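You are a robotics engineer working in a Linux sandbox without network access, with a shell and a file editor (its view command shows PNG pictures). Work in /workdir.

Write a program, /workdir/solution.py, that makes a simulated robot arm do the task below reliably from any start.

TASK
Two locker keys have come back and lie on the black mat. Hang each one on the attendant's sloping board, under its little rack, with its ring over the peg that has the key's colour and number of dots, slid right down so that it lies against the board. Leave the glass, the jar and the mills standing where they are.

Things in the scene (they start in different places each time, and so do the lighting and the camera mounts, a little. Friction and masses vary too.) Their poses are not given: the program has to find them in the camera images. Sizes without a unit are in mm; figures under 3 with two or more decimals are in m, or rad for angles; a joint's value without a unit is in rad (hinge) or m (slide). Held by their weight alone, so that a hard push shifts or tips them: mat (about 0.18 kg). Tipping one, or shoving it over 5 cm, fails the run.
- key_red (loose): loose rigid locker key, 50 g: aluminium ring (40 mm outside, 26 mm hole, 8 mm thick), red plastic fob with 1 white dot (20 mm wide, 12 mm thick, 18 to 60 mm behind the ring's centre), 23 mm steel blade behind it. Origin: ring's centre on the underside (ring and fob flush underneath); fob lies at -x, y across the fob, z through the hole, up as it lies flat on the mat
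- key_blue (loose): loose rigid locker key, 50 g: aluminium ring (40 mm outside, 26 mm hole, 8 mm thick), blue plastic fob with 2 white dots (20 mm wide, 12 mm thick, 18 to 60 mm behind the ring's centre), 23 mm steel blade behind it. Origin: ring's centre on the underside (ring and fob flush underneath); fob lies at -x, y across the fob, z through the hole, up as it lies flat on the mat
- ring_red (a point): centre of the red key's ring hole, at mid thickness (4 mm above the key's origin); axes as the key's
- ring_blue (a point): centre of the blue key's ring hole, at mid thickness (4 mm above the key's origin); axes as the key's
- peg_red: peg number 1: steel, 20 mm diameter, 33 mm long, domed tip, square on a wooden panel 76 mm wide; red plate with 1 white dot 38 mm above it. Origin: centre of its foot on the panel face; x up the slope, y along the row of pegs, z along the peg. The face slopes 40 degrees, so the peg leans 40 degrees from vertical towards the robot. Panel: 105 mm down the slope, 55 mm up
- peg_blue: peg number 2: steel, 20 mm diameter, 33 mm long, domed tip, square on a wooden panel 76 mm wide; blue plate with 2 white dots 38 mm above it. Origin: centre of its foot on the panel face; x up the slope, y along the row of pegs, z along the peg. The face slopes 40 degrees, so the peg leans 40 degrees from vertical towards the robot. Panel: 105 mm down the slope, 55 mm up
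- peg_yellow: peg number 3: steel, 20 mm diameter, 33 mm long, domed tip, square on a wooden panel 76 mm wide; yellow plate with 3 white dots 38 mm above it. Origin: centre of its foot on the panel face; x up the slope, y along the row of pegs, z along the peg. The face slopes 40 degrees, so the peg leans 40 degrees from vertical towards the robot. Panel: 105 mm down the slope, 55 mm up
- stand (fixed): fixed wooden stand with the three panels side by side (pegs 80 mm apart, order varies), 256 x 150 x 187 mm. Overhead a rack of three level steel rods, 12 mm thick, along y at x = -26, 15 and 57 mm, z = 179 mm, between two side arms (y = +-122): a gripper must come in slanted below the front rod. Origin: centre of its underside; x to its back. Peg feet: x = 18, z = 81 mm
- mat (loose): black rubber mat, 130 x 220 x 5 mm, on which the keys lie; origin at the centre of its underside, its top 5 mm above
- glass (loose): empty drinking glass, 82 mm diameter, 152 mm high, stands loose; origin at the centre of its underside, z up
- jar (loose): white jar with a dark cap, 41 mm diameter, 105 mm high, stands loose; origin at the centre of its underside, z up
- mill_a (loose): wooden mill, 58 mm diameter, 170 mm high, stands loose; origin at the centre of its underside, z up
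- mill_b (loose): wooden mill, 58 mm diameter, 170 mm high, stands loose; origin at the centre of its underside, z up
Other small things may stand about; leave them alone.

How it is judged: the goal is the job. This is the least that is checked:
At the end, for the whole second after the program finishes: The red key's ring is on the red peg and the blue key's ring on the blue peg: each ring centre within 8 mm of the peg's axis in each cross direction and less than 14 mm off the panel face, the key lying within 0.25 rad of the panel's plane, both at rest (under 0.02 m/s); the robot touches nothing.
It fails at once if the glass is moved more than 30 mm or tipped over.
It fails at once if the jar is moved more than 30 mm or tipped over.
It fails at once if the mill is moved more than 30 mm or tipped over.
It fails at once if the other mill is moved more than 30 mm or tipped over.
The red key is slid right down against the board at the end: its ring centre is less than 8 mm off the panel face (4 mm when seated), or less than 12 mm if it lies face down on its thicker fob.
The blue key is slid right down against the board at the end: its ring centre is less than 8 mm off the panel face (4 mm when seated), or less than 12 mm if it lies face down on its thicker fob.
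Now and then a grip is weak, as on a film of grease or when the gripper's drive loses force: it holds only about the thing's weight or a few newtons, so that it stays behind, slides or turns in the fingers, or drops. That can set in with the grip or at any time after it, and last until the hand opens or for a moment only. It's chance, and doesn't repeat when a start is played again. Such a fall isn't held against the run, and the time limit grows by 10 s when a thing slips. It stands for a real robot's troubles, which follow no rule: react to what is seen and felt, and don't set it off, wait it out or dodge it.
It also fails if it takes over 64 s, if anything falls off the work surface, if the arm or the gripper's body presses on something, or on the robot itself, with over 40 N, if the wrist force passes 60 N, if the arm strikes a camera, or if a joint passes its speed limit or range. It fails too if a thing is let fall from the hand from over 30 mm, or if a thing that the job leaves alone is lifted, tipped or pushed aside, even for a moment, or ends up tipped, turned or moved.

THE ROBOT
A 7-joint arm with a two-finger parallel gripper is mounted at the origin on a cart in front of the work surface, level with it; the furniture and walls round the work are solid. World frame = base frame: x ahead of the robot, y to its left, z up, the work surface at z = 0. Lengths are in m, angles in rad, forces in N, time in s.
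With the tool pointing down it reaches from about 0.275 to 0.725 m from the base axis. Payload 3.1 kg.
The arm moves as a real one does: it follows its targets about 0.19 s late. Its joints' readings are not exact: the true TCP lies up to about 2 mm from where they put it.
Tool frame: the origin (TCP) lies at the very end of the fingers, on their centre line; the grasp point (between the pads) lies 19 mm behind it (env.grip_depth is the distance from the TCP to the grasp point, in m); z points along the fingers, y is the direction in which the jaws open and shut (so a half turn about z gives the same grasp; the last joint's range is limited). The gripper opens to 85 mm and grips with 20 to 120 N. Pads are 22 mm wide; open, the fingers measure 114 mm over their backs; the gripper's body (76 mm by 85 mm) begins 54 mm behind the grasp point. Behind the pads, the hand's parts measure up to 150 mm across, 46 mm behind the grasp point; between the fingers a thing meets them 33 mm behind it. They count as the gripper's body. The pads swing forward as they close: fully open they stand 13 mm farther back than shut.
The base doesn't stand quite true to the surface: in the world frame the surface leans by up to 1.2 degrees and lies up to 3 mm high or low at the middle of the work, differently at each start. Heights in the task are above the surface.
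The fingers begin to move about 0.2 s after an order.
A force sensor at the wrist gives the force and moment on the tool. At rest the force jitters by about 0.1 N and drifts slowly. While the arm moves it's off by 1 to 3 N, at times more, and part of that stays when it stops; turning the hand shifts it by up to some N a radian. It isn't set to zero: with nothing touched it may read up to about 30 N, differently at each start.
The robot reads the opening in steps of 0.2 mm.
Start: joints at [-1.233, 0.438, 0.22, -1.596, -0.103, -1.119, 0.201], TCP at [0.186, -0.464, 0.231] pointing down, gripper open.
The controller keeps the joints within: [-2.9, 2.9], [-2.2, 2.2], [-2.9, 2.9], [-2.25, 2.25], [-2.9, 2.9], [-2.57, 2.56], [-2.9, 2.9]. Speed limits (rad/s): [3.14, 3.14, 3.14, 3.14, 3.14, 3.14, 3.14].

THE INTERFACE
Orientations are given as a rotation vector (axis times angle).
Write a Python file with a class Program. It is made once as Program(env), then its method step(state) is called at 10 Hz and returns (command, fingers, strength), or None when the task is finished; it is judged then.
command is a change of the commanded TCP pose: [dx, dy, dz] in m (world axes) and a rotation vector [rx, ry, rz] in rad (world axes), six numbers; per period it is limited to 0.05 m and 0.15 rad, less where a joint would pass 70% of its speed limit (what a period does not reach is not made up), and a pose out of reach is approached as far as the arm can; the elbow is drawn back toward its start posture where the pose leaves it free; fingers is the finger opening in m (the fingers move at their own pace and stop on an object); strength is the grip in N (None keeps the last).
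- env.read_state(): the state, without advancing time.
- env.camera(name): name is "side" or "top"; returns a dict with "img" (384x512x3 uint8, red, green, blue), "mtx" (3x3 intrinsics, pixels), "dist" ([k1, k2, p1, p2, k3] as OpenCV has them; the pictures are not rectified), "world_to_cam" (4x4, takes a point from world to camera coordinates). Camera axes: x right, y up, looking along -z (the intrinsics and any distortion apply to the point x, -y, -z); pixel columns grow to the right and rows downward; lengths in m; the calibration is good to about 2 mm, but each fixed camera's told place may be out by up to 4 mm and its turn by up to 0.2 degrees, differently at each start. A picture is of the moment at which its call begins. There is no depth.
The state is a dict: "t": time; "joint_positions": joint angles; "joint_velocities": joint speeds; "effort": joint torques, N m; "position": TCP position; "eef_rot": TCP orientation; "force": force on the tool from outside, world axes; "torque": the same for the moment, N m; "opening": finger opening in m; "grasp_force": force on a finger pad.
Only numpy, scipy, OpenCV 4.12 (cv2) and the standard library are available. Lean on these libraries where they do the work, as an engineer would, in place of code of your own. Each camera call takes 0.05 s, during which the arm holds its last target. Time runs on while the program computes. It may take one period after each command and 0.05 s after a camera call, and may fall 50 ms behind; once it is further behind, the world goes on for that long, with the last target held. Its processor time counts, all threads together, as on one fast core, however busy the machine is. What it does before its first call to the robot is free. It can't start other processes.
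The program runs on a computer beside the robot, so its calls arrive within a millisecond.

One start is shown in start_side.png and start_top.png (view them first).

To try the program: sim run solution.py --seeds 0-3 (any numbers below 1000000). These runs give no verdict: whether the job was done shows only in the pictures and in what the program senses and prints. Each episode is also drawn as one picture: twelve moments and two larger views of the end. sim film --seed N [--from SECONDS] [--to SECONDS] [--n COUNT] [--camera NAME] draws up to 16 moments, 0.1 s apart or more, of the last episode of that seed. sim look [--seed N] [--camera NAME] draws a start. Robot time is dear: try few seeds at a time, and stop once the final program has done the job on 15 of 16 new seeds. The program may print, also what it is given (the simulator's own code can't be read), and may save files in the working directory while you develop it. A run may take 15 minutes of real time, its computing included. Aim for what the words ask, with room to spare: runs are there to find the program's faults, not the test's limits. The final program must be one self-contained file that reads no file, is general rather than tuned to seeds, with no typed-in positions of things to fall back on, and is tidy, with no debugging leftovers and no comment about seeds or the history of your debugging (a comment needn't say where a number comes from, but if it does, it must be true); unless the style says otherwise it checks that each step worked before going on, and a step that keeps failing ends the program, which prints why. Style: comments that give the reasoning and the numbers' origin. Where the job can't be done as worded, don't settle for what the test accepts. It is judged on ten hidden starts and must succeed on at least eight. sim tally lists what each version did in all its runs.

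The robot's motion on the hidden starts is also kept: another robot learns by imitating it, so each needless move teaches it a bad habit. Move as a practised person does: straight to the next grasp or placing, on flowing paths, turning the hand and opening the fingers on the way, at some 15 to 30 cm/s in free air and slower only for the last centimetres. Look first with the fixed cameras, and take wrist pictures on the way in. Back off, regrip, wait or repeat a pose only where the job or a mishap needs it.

View /workdir/start_side.png

View /workdir/start_top.png

```bash
cd /workdir; ls -la; sim --help; sim run --help; sim look --help; sim film --help; nproc; python3 -c "import cv2,scipy,numpy;print(cv2.__version__,scipy.__version__,numpy.__version__)"
```

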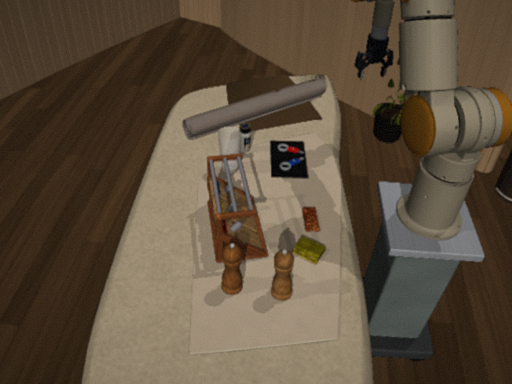

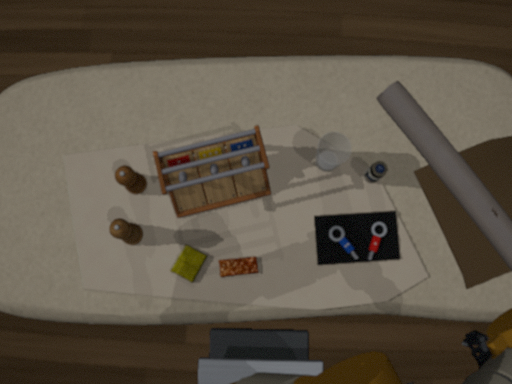

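```text
total 580
drwxr-xr-x  3 agent agent   4096 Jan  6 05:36 .
drwxr-xr-x 23 root  root    4096 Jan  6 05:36 ..
drwxr-xr-x  2 agent agent   4096 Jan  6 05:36 pics
-rw-r--r--  1 agent agent 309968 Jan  1  1970 start_side.png
-rw-r--r--  1 agent agent 269709 Jan  1  1970 start_top.png
usage: sim [-h] {run,look,film,tally} ...

positional arguments:
  {run,look,film,tally}

options:
  -h, --help            show this help message and exit
usage: sim run [-h] [--seeds SEEDS] [--film] program

positional arguments:
  program

options:
  -h, --help     show this help message and exit
  --seeds SEEDS
  --film
usage: sim look [-h] [--seed SEED] [--camera CAMERA]

options:
  -h, --help       show this help message and exit
  --seed SEED
  --camera CAMERA
usage: sim film [-h] [--seed SEED] [--from START] [--to STOP] [--n N]
                [--camera CAMERA]

options:
  -h, --help       show this help message and exit
  --seed SEED
  --from START
  --to STOP
  --n N
  --camera CAMERA
4
4.12.0 1.16.1 2.3.5
```

```bash
cd /workdir; ls pics; mkdir -p dev data; cat > dev/grab.py <<'E'
import numpy as np, pickle, time, glob
class Program:
    def __init__(s, env):
        s.env=env
        print([a for a in dir(env) if not a.startswith('_')], env.grip_depth)
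    def step(s, st):
        d={n:s.env.camera(n) for n in ('top','side')}
        d['top2']=s.env.camera('top'); d['side2']=s.env.camera('side')
        d['state']=st
        k=len(glob.glob('/workdir/data/g*.pkl'))
        import os
        fn='/workdir/data/g%d_%d.pkl'%(k,int(time.time()*1000)%100000)
        pickle.dump(d,open(fn,'wb'))
        print(fn, st)
        for n in ('top','side'): print({k:v for k,v in d[n].items() if k!='img'})
        return None
E
time sim run dev/grab.py --seeds 0-1; ls data pics; sim look --seed 2 --camera top
```

```text
seed 0: ran (1.5 s)
  peaks (forces smoothed over 0.04 s; joint_speed as a share of its limit): {'wrist_N': 0.41, 'joint_speed': 0.0}
  printed:
    ['MotionError', 'camera', 'grip_depth', 'read_state'] 0.0187
    /workdir/data/g1_35368.pkl {'t': 0.0, 'joint_positions': array([-1.23253705,  0.44515189,  0.22065962, -1.60168217, -0.10168192,
           -1.11942082,  0.20132798]), 'joint_velocities': array([-0.00944474, -0.00373227, -0.00879422,  0.00283915, -0.00281931,
           -0.00012204,  0.0002124 ]), 'effort': array([-8.78872480e-01, -6.17958748e+01, -3.44680254e+00,  2.08695819e+01,
           -1.83955489e+00, -1.45663705e-02,  2.48429645e-02]), 'position': array([ 0.18542348, -0.46003158,  0.22581275]), 'eef_rot': array([-2.59661186,  1.75370123,  0.01665151]), 'force': array([ 3.17230569,  5.97058304, -9.99265109]), 'torque': array([ 0.18581209, -0.01460991,  0.0483822 ]), 'grasp_force': 0.0, 'opening': 0.085374}
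    {'mtx': array([[534.90694587,   0.        , 255.50508608],
           [  0.        , 534.90694587, 190.92452943],
           [  0.        ,   0.        ,   1.        ]]), 'dist': array([-0.16824854,  0.        ,  0.        ,  0.        ,  0.        ]), 'world_to_cam': array([[ 0.00404516, -0.99995303, -0.00880785,  0.04424235],
           [ 0.98892447,  0.00269344,  0.14839522, -0.58585038],
           [-0.14836452, -0.00931058,  0.98888891, -1.3066658 ],
           [ 0.        ,  0.        ,  0.        ,  1.        ]])}
    {'mtx': array([[433.76585982,   0.        , 248.41600127],
           [  0.        , 433.76585982, 192.05792255],
           [  0.        ,   0.        ,   1.        ]]), 'dist': array([-0.15703707,  0.        ,  0.        ,  0.        ,  0.        ]), 'world_to_cam': array([[-0.99559169, -0.09309824, -0.01139771,  0.5616111 ],
           [ 0.05290182, -0.65772295,  0.75139997, -0.0799378 ],
           [-0.07745055,  0.74748461,  0.65974857, -1.35086804],
           [ 0.        ,  0.        ,  0.        ,  1.        ]])}
seed 1: ran (1.5 s)
  peaks (forces smoothed over 0.04 s; joint_speed as a share of its limit): {'wrist_N': 0.23, 'joint_speed': 0.0}
  printed:
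    ['MotionError', 'camera', 'grip_depth', 'read_state'] 0.0187
    /workdir/data/g0_35335.pkl {'t': 0.0, 'joint_positions': array([-1.23276923,  0.43797607,  0.2204734 , -1.60167692, -0.10172653,
           -1.11938202,  0.20129151]), 'joint_velocities': array([-0.00450812, -0.00090005, -0.0023823 ,  0.00094219, -0.00090249,
           -0.00034145,  0.00057058]), 'effort': array([ 6.45718590e-01, -8.74884266e+01, -2.90029930e+00,  2.09757181e+01,
           -1.76580791e+00,  1.45032552e-02,  2.43757939e-02]), 'position': array([ 0.18554898, -0.46105039,  0.22938398]), 'eef_rot': array([-2.59997885,  1.75662768,  0.00766782]), 'force': array([ 0.85414545, -5.78218691, -2.57917541]), 'torque': array([ 0.01572214, -0.00840932,  0.0074042 ]), 'grasp_force': 0.0, 'opening': 0.085374}
    {'mtx': array([[534.90694587,   0.        , 255.50508608],
           [  0.        , 534.90694587, 190.92452943],
           [  0.        ,   0.        ,   1.        ]]), 'dist': array([-0.16824854,  0.        ,  0.        ,  0.        ,  0.        ]), 'world_to_cam': array([[-0.01914045, -0.99979198,  0.00704553,  0.03720735],
           [ 0.99399798, -0.01826942,  0.10786213, -0.555156  ],
           [-0.10771098,  0.00906777,  0.9941409 , -1.3245776 ],
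           [ 0.        ,  0.        ,  0.        ,  1.        ]])}
    {'mtx': array([[433.76585982,   0.        , 248.41600127],
           [  0.        , 433.76585982, 192.05792255],
           [  0.        ,   0.        ,   1.        ]]), 'dist': array([-0.15703707,  0.        ,  0.        ,  0.        ,  0.        ]), 'world_to_cam': array([[-0.99702059, -0.07643226,  0.01039505,  0.55888328],
           [ 0.05839539, -0.6598557 ,  0.74911977, -0.07605441],
           [-0.05039769,  0.74749486,  0.66235301, -1.3830055 ],
           [ 0.        ,  0.        ,  0.        ,  1.        ]])}
2 run
data:
g0_35335.pkl
g1_35368.pkl

pics:
picture: /workdir/pics/look_1.png

real	0m5.855s
user	0m0.016s
sys	0m0.012s
```

```bash
cd /workdir; rm data/*; cat > dev/grab.py <<'E'
import pickle
class Program:
    def __init__(s, env):
        s.env=env
    def step(s, st):
        d={n:s.env.camera(n) for n in ('top','side')}
        d['top2']=s.env.camera('top'); d['side2']=s.env.camera('side')
        d['state']=st
        pickle.dump(d,open('/workdir/data/last.pkl','wb'))
        return None
E
for i in 0 1 2 3 4 5 6 7; do sim run dev/grab.py --seeds $i | head -1; mv data/last.pkl data/s$i.pkl; done
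cat > dev/mont.py <<'E'
import pickle,cv2,numpy as np,sys
seeds=range(int(sys.argv[1]),int(sys.argv[2]))
for n in ('top','side'):
    ims=[pickle.load(open(f'data/s{i}.pkl','rb'))[n]['img'][...,::-1] for i in seeds]
    rows=[np.hstack(ims[i:i+4]) for i in range(0,len(ims),4)]
    cv2.imwrite(f'pics/m_{n}.png',np.vstack(rows))
E
python3 dev/mont.py 0 8
```

View /workdir/pics/m_top.png

View /workdir/pics/m_side.png

```text
seed 0: ran (1.5 s)
seed 1: ran (1.5 s)
seed 2: ran (1.5 s)
seed 3: ran (1.5 s)
seed 4: ran (1.5 s)
seed 5: ran (1.5 s)
seed 6: ran (1.5 s)
seed 7: ran (1.5 s)
```

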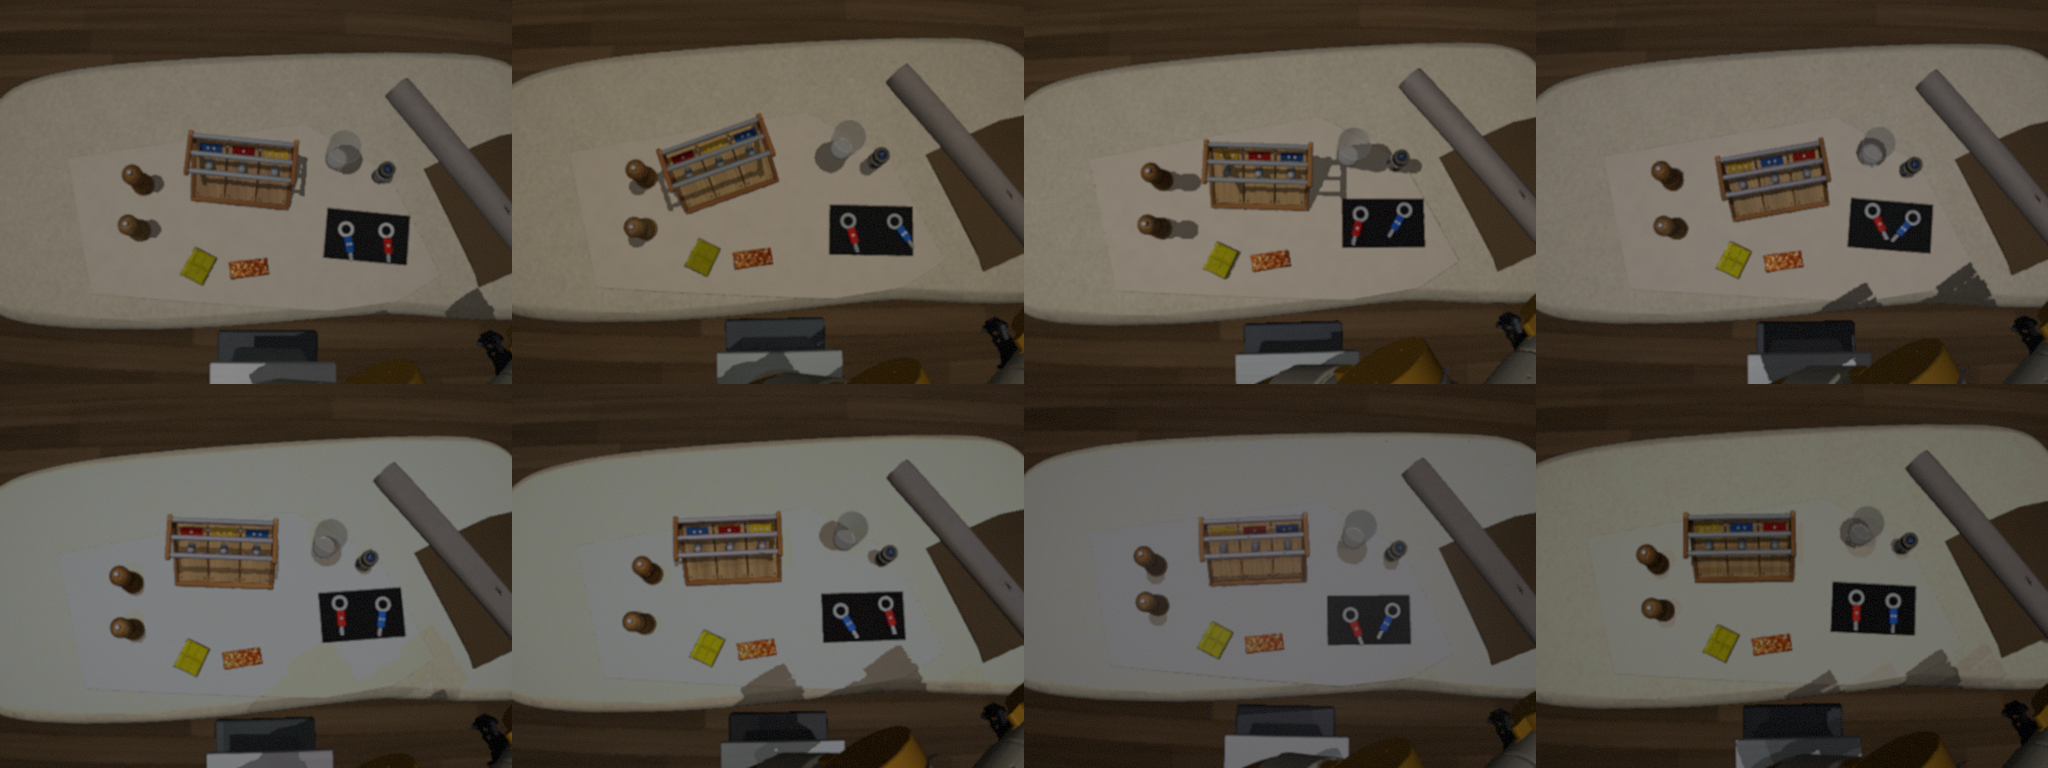

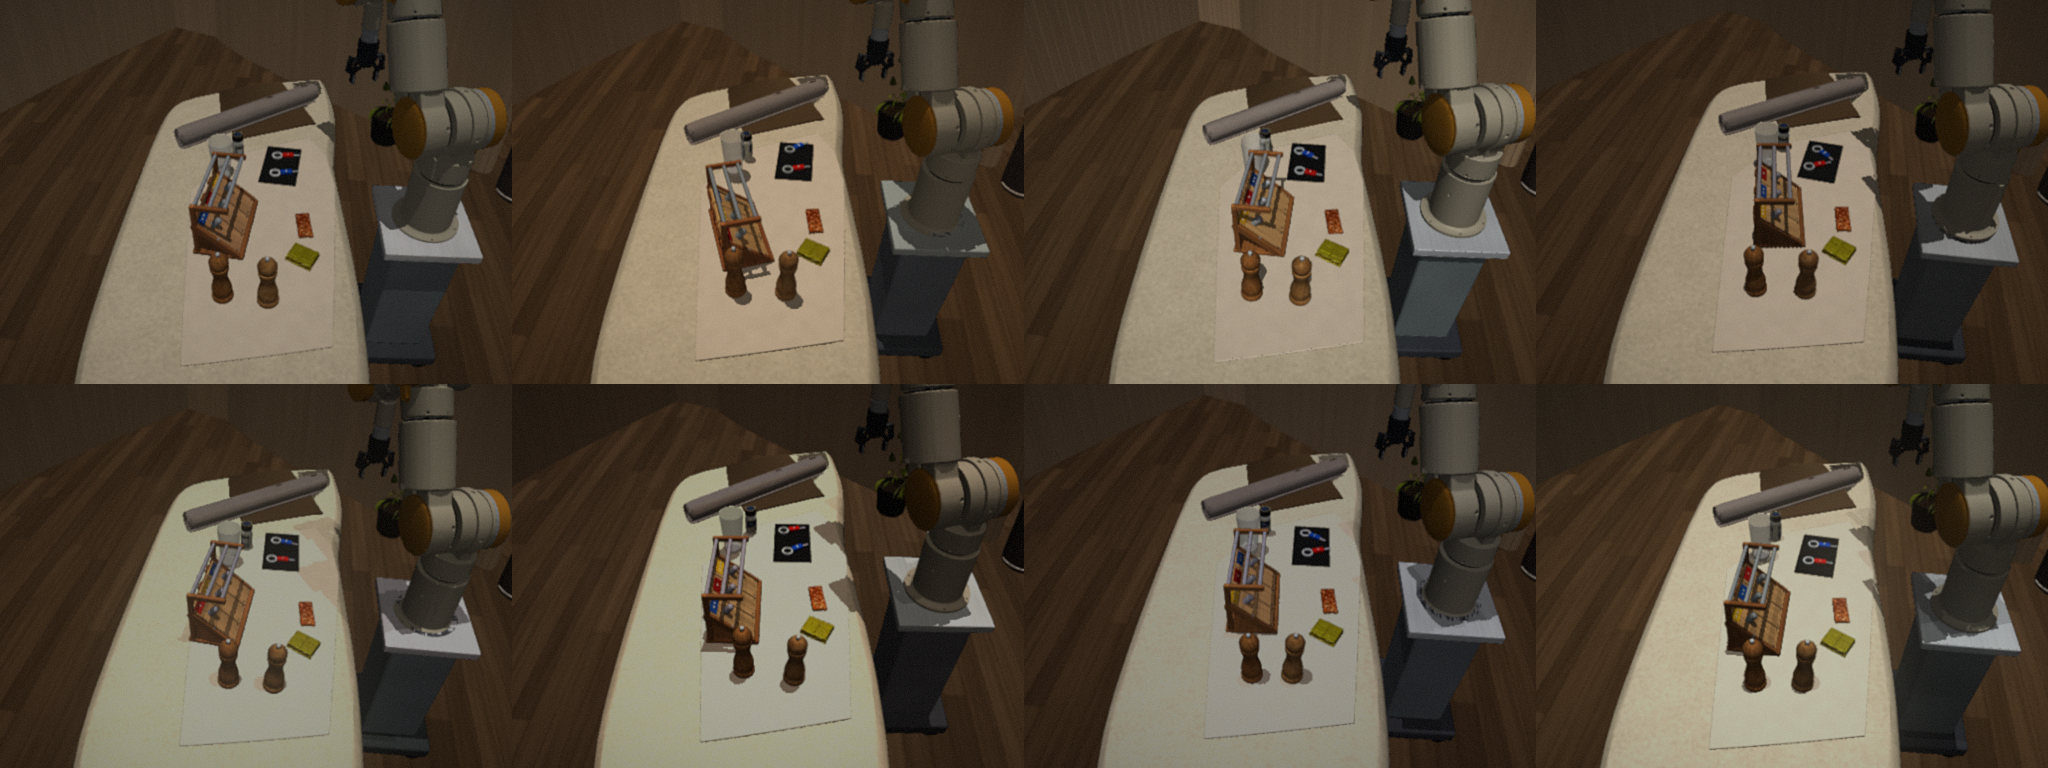

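```bash
cd /workdir; cat > dev/zoom.py <<'E'
import pickle,cv2,numpy as np,sys
def proj(c,P):
    P=np.atleast_2d(P); q=(c['world_to_cam']@np.c_[P,np.ones(len(P))].T).T[:,:3]*[1,-1,-1]
    return cv2.projectPoints(q,np.zeros(3),np.zeros(3),c['mtx'],c['dist'])[0][:,0]
def crop(c,P,w,h,s):
    u,v=proj(c,np.array(P))[0].astype(int)
    im=c['img'][v-h//2:v+h//2,u-w//2:u+w//2,::-1]
    return np.clip(cv2.resize(im,None,fx=s,fy=s,interpolation=cv2.INTER_CUBIC)*1.5,0,255).astype('uint8')
D=[pickle.load(open(f'data/s{i}.pkl','rb')) for i in (0,1,4,6)]
a=[crop(d['top'],[.55,.08,.1],150,120,6) for d in D]
cv2.imwrite('pics/z1.png',np.vstack([np.hstack(a[:2]),np.hstack(a[2:])]))
a=[crop(d['side'],[.55,.08,.1],110,140,6) for d in D]
cv2.imwrite('pics/z2.png',np.vstack([np.hstack(a[:2]),np.hstack(a[2:])]))
a=[np.hstack([crop(d['top'],[.4,-.24,0],120,80,6),crop(d['side'],[.4,-.24,0],80,80,6)]) for d in D]
cv2.imwrite('pics/z3.png',np.vstack(a))
for d in D:
  for n in ('top','side'): print(np.linalg.inv(d[n]['world_to_cam'])[:3,3], np.std(d[n]['img'].astype(float)-d[n+'2']['img'])/1.414)
E
python3 dev/zoom.py
```

View /workdir/pics/z1.png

View /workdir/pics/z2.png

View /workdir/pics/z3.png

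```text
[0.38531996 0.03365241 1.3794744 ] 1.6991850685953784
[0.45873872 1.00946116 0.9576996 ] 2.3415846700187672
[0.40986456 0.0390682  1.37643492] 1.7129694504459776
[0.49195908 1.02632128 0.96720209] 2.3245274283842665
[0.40500754 0.04090502 1.37618952] 1.726059218471021
[0.47642699 1.0306369  0.96813725] 2.353495598329501
[0.39132498 0.01250397 1.40513972] 1.8413839628710431
[0.47591848 1.00974735 0.97394174] 2.3951694117827724
```

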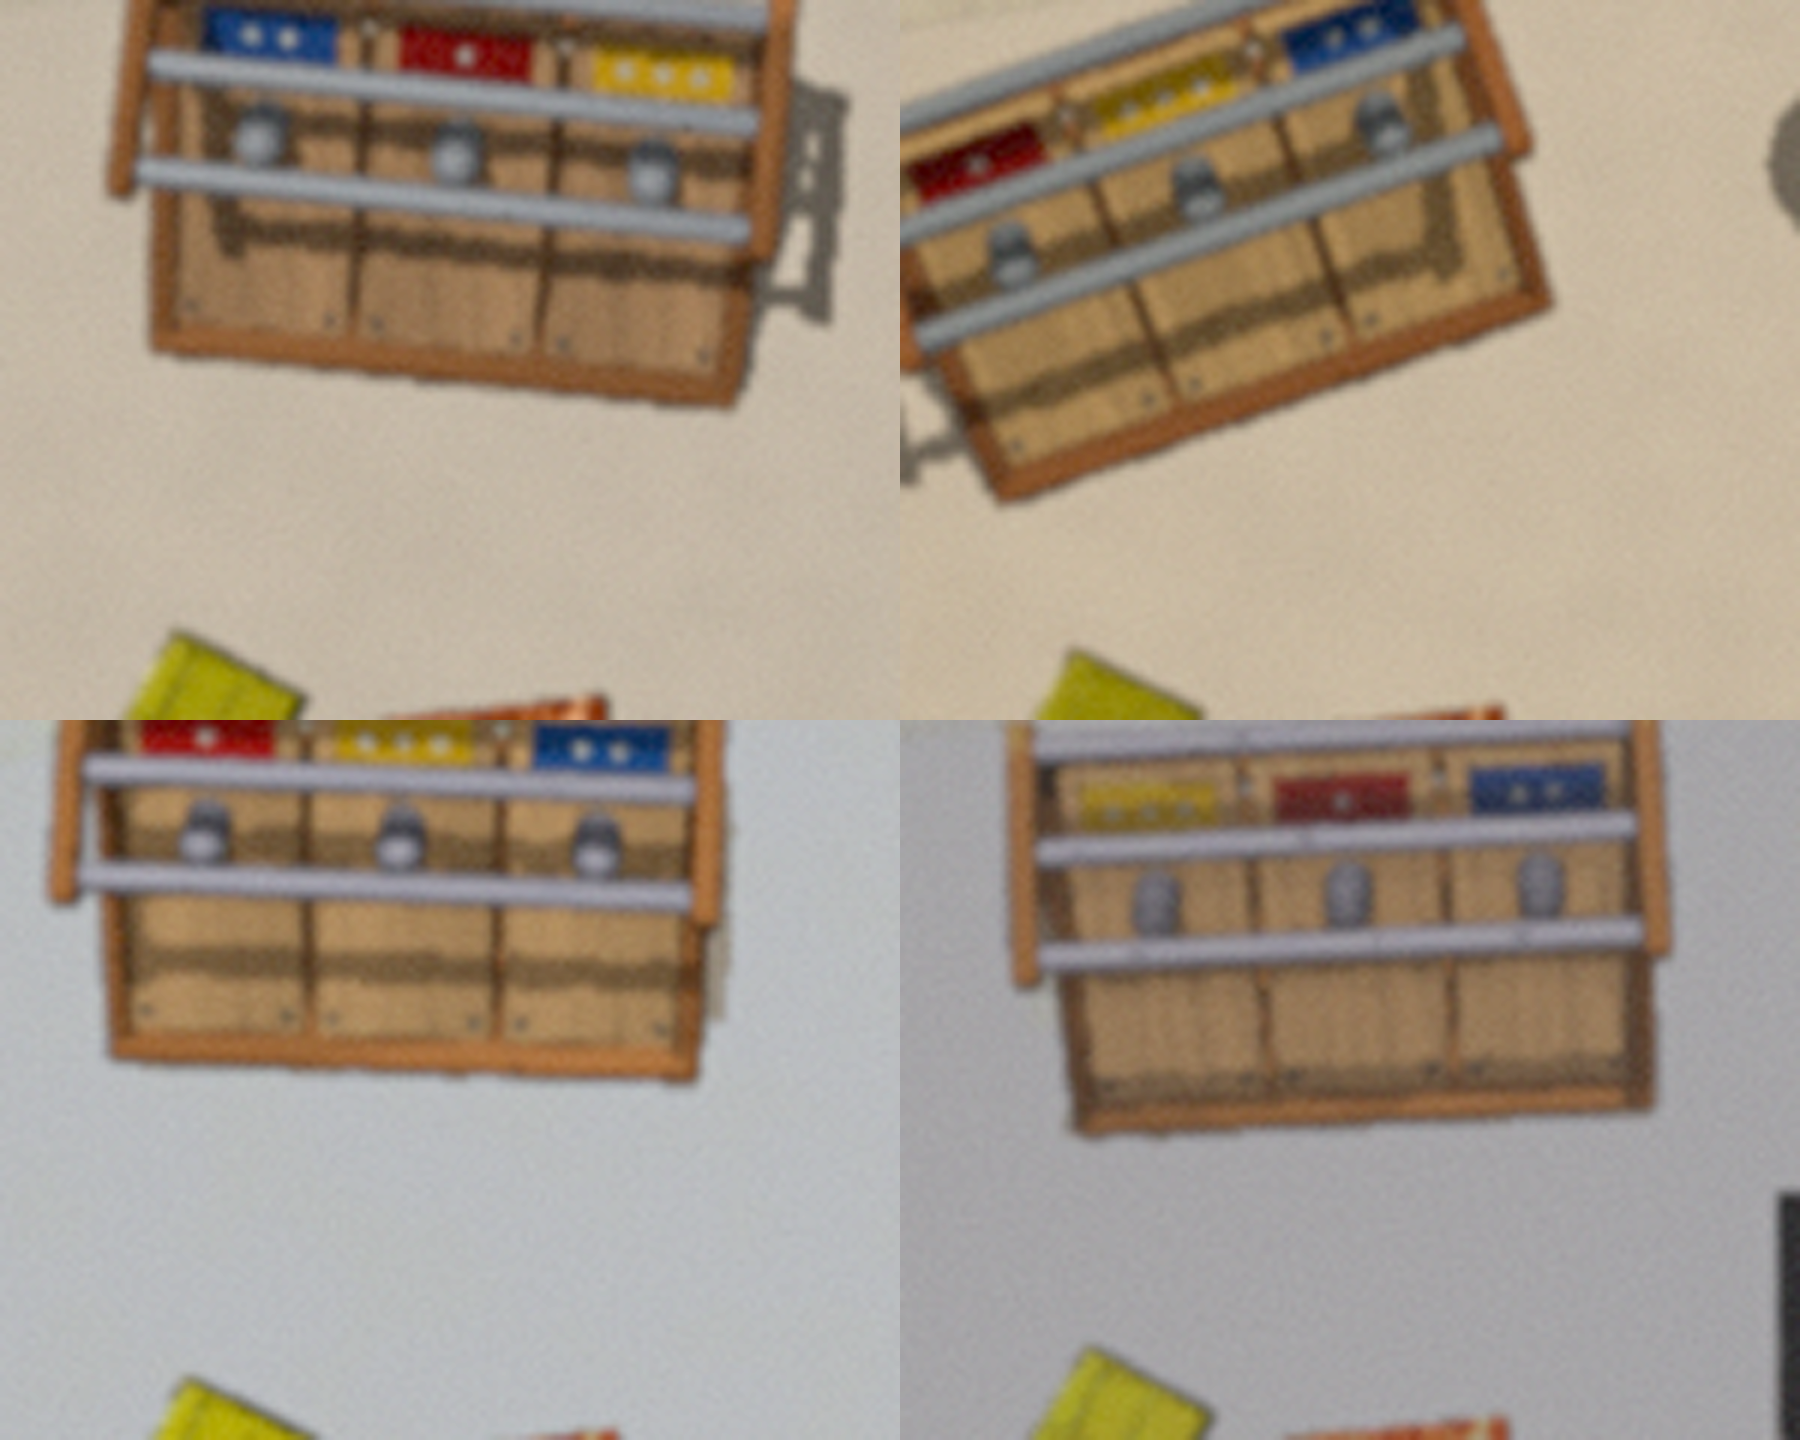

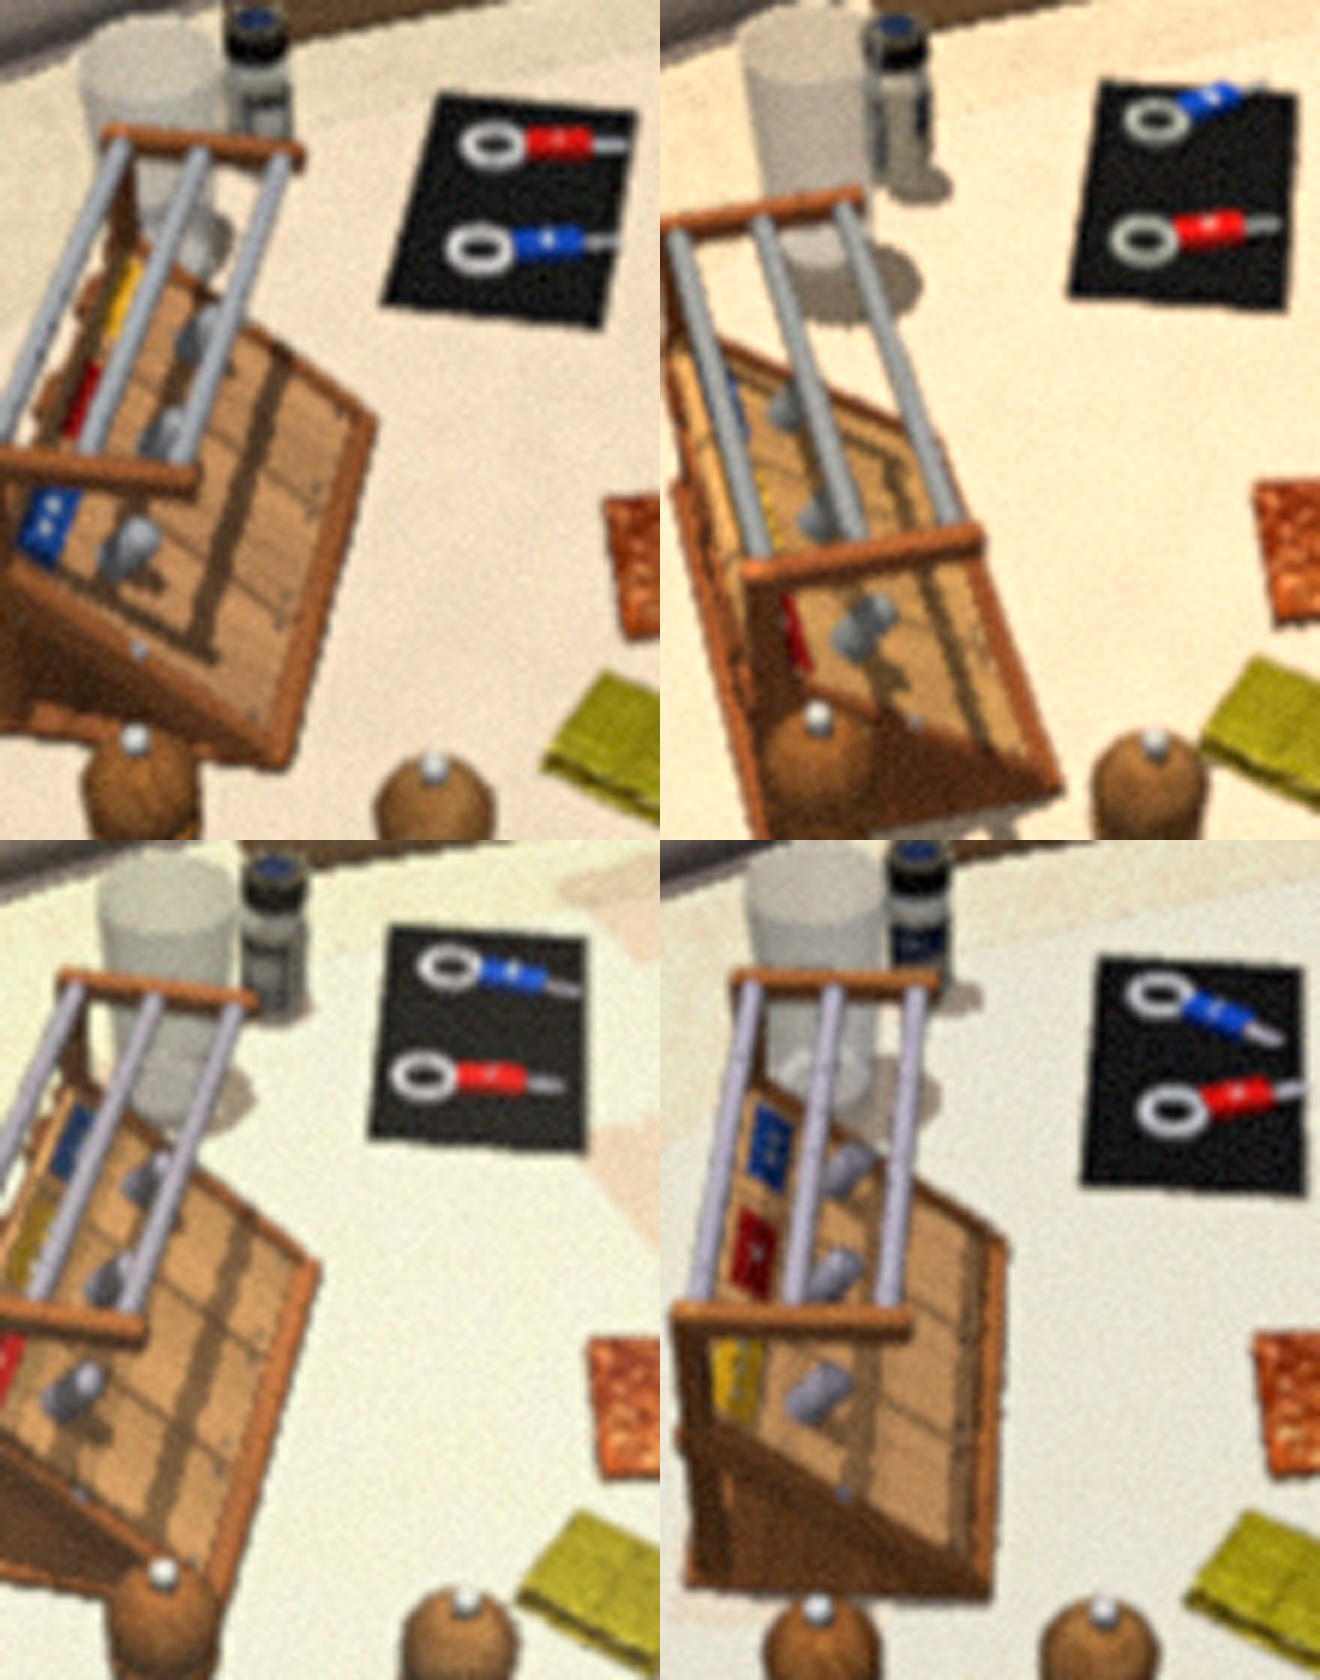

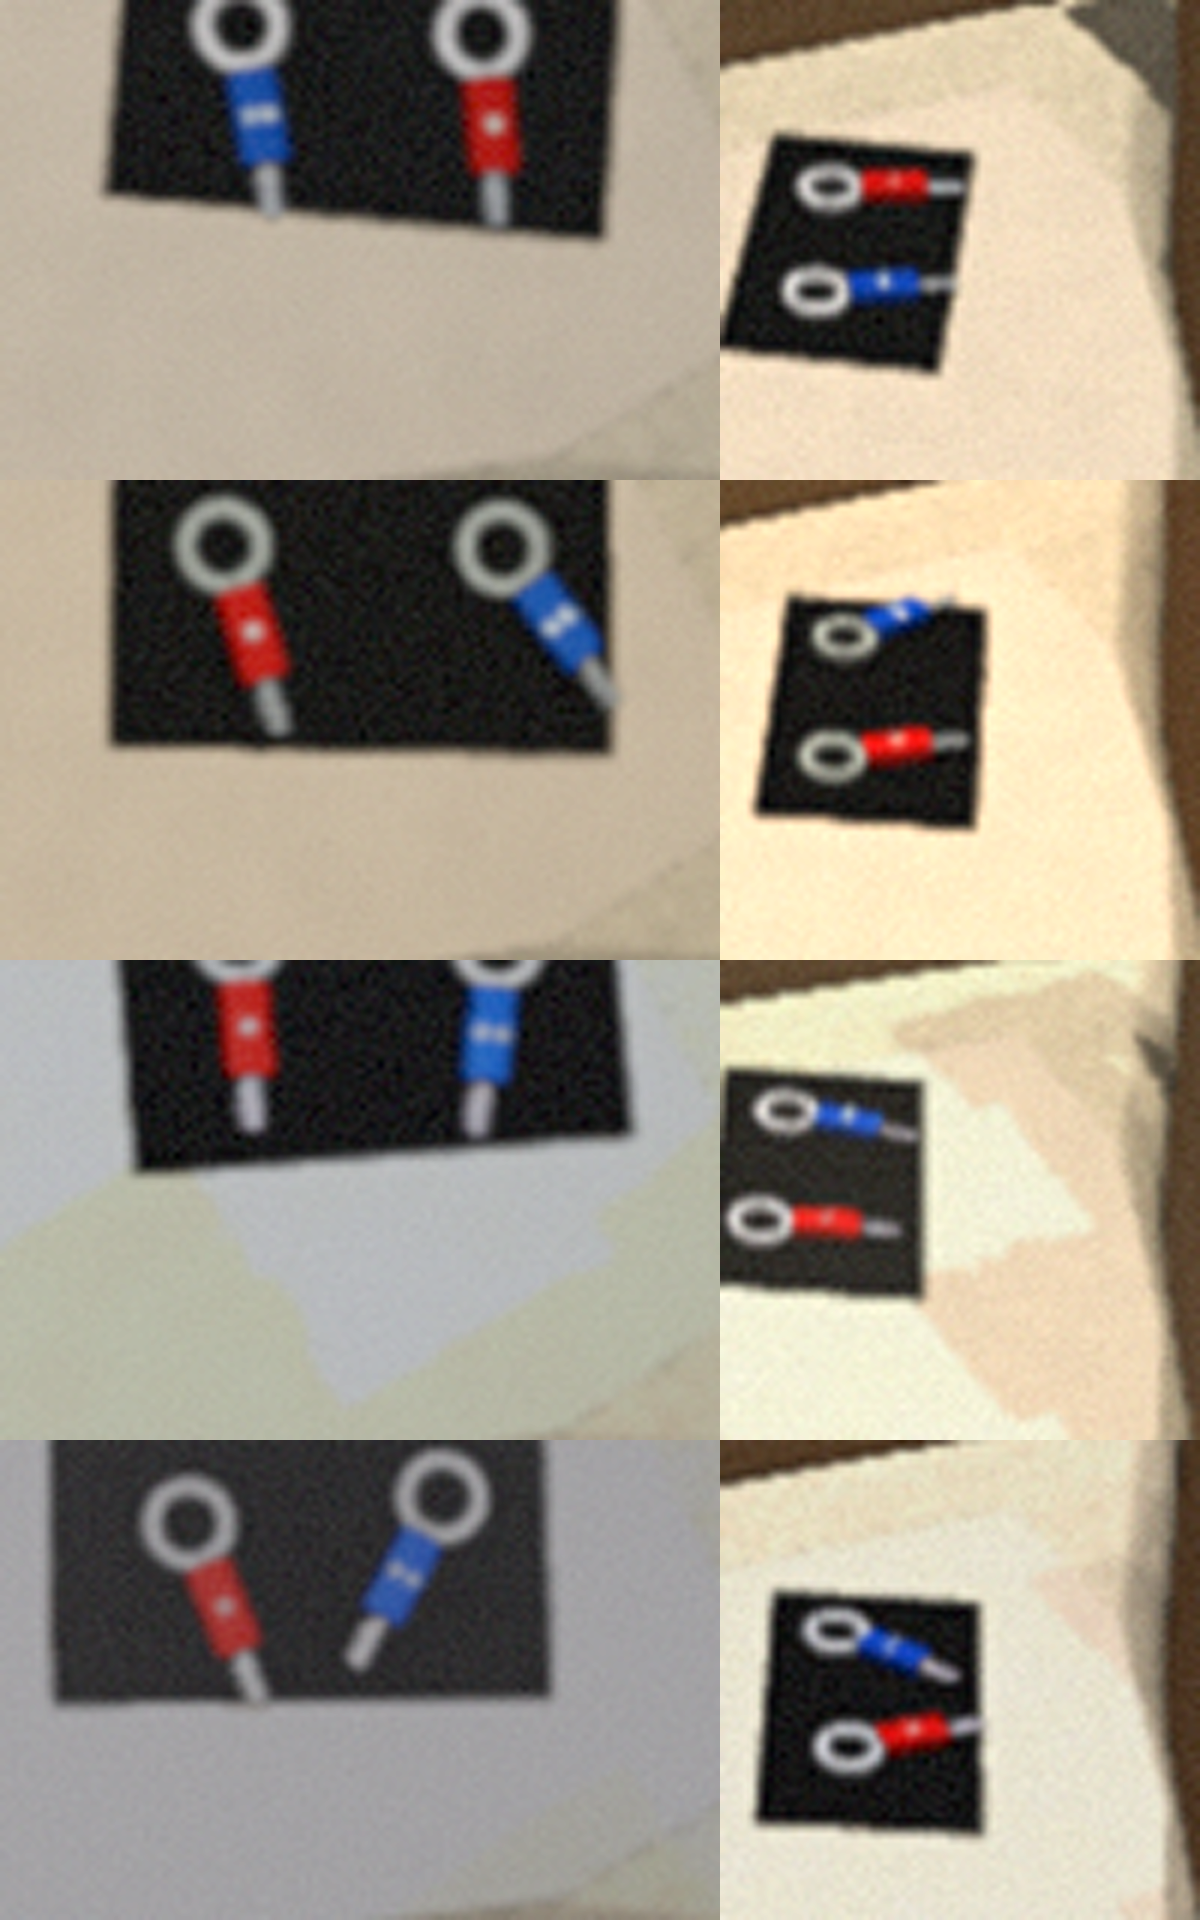

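```bash
cd /workdir; cat > dev/ov.py <<'E'
import pickle,cv2,numpy as np,sys
from scipy.spatial.transform import Rotation as Rot
def proj(c,P):
    P=np.atleast_2d(P); q=(c['world_to_cam']@np.c_[P,np.ones(len(P))].T).T[:,:3]*[1,-1,-1]
    return cv2.projectPoints(q,np.zeros(3),np.zeros(3),c['mtx'],c['dist'])[0][:,0]
def crop(d,n,P,w,h,s):
    c=d[n]
    u,v=proj(c,np.array(P))[0].astype(int)
    im=(c['img']/2.+d[n+'2']['img']/2.)[v-h//2:v+h//2,u-w//2:u+w//2,::-1]
    return np.clip(255*(cv2.resize(im,None,fx=s,fy=s,interpolation=cv2.INTER_LANCZOS4).clip(0)/180)**.7,0,255).astype('uint8')
D=[pickle.load(open(f'data/s{i}.pkl','rb')) for i in (0,2,3)]
cv2.imwrite('pics/z1.png',np.vstack([np.hstack([crop(d,'top',[.61,.06,.1],140,110,6),crop(d,'side',[.61,.08,.08],110,132,5)]) for d in D]))
E
python3 dev/ov.py; python3 -c "
import cv2;print(cv2.imread('/workdir/pics/look_1.png').shape)"
```

View /workdir/pics/z1.png

```text
(384, 512, 3)
```

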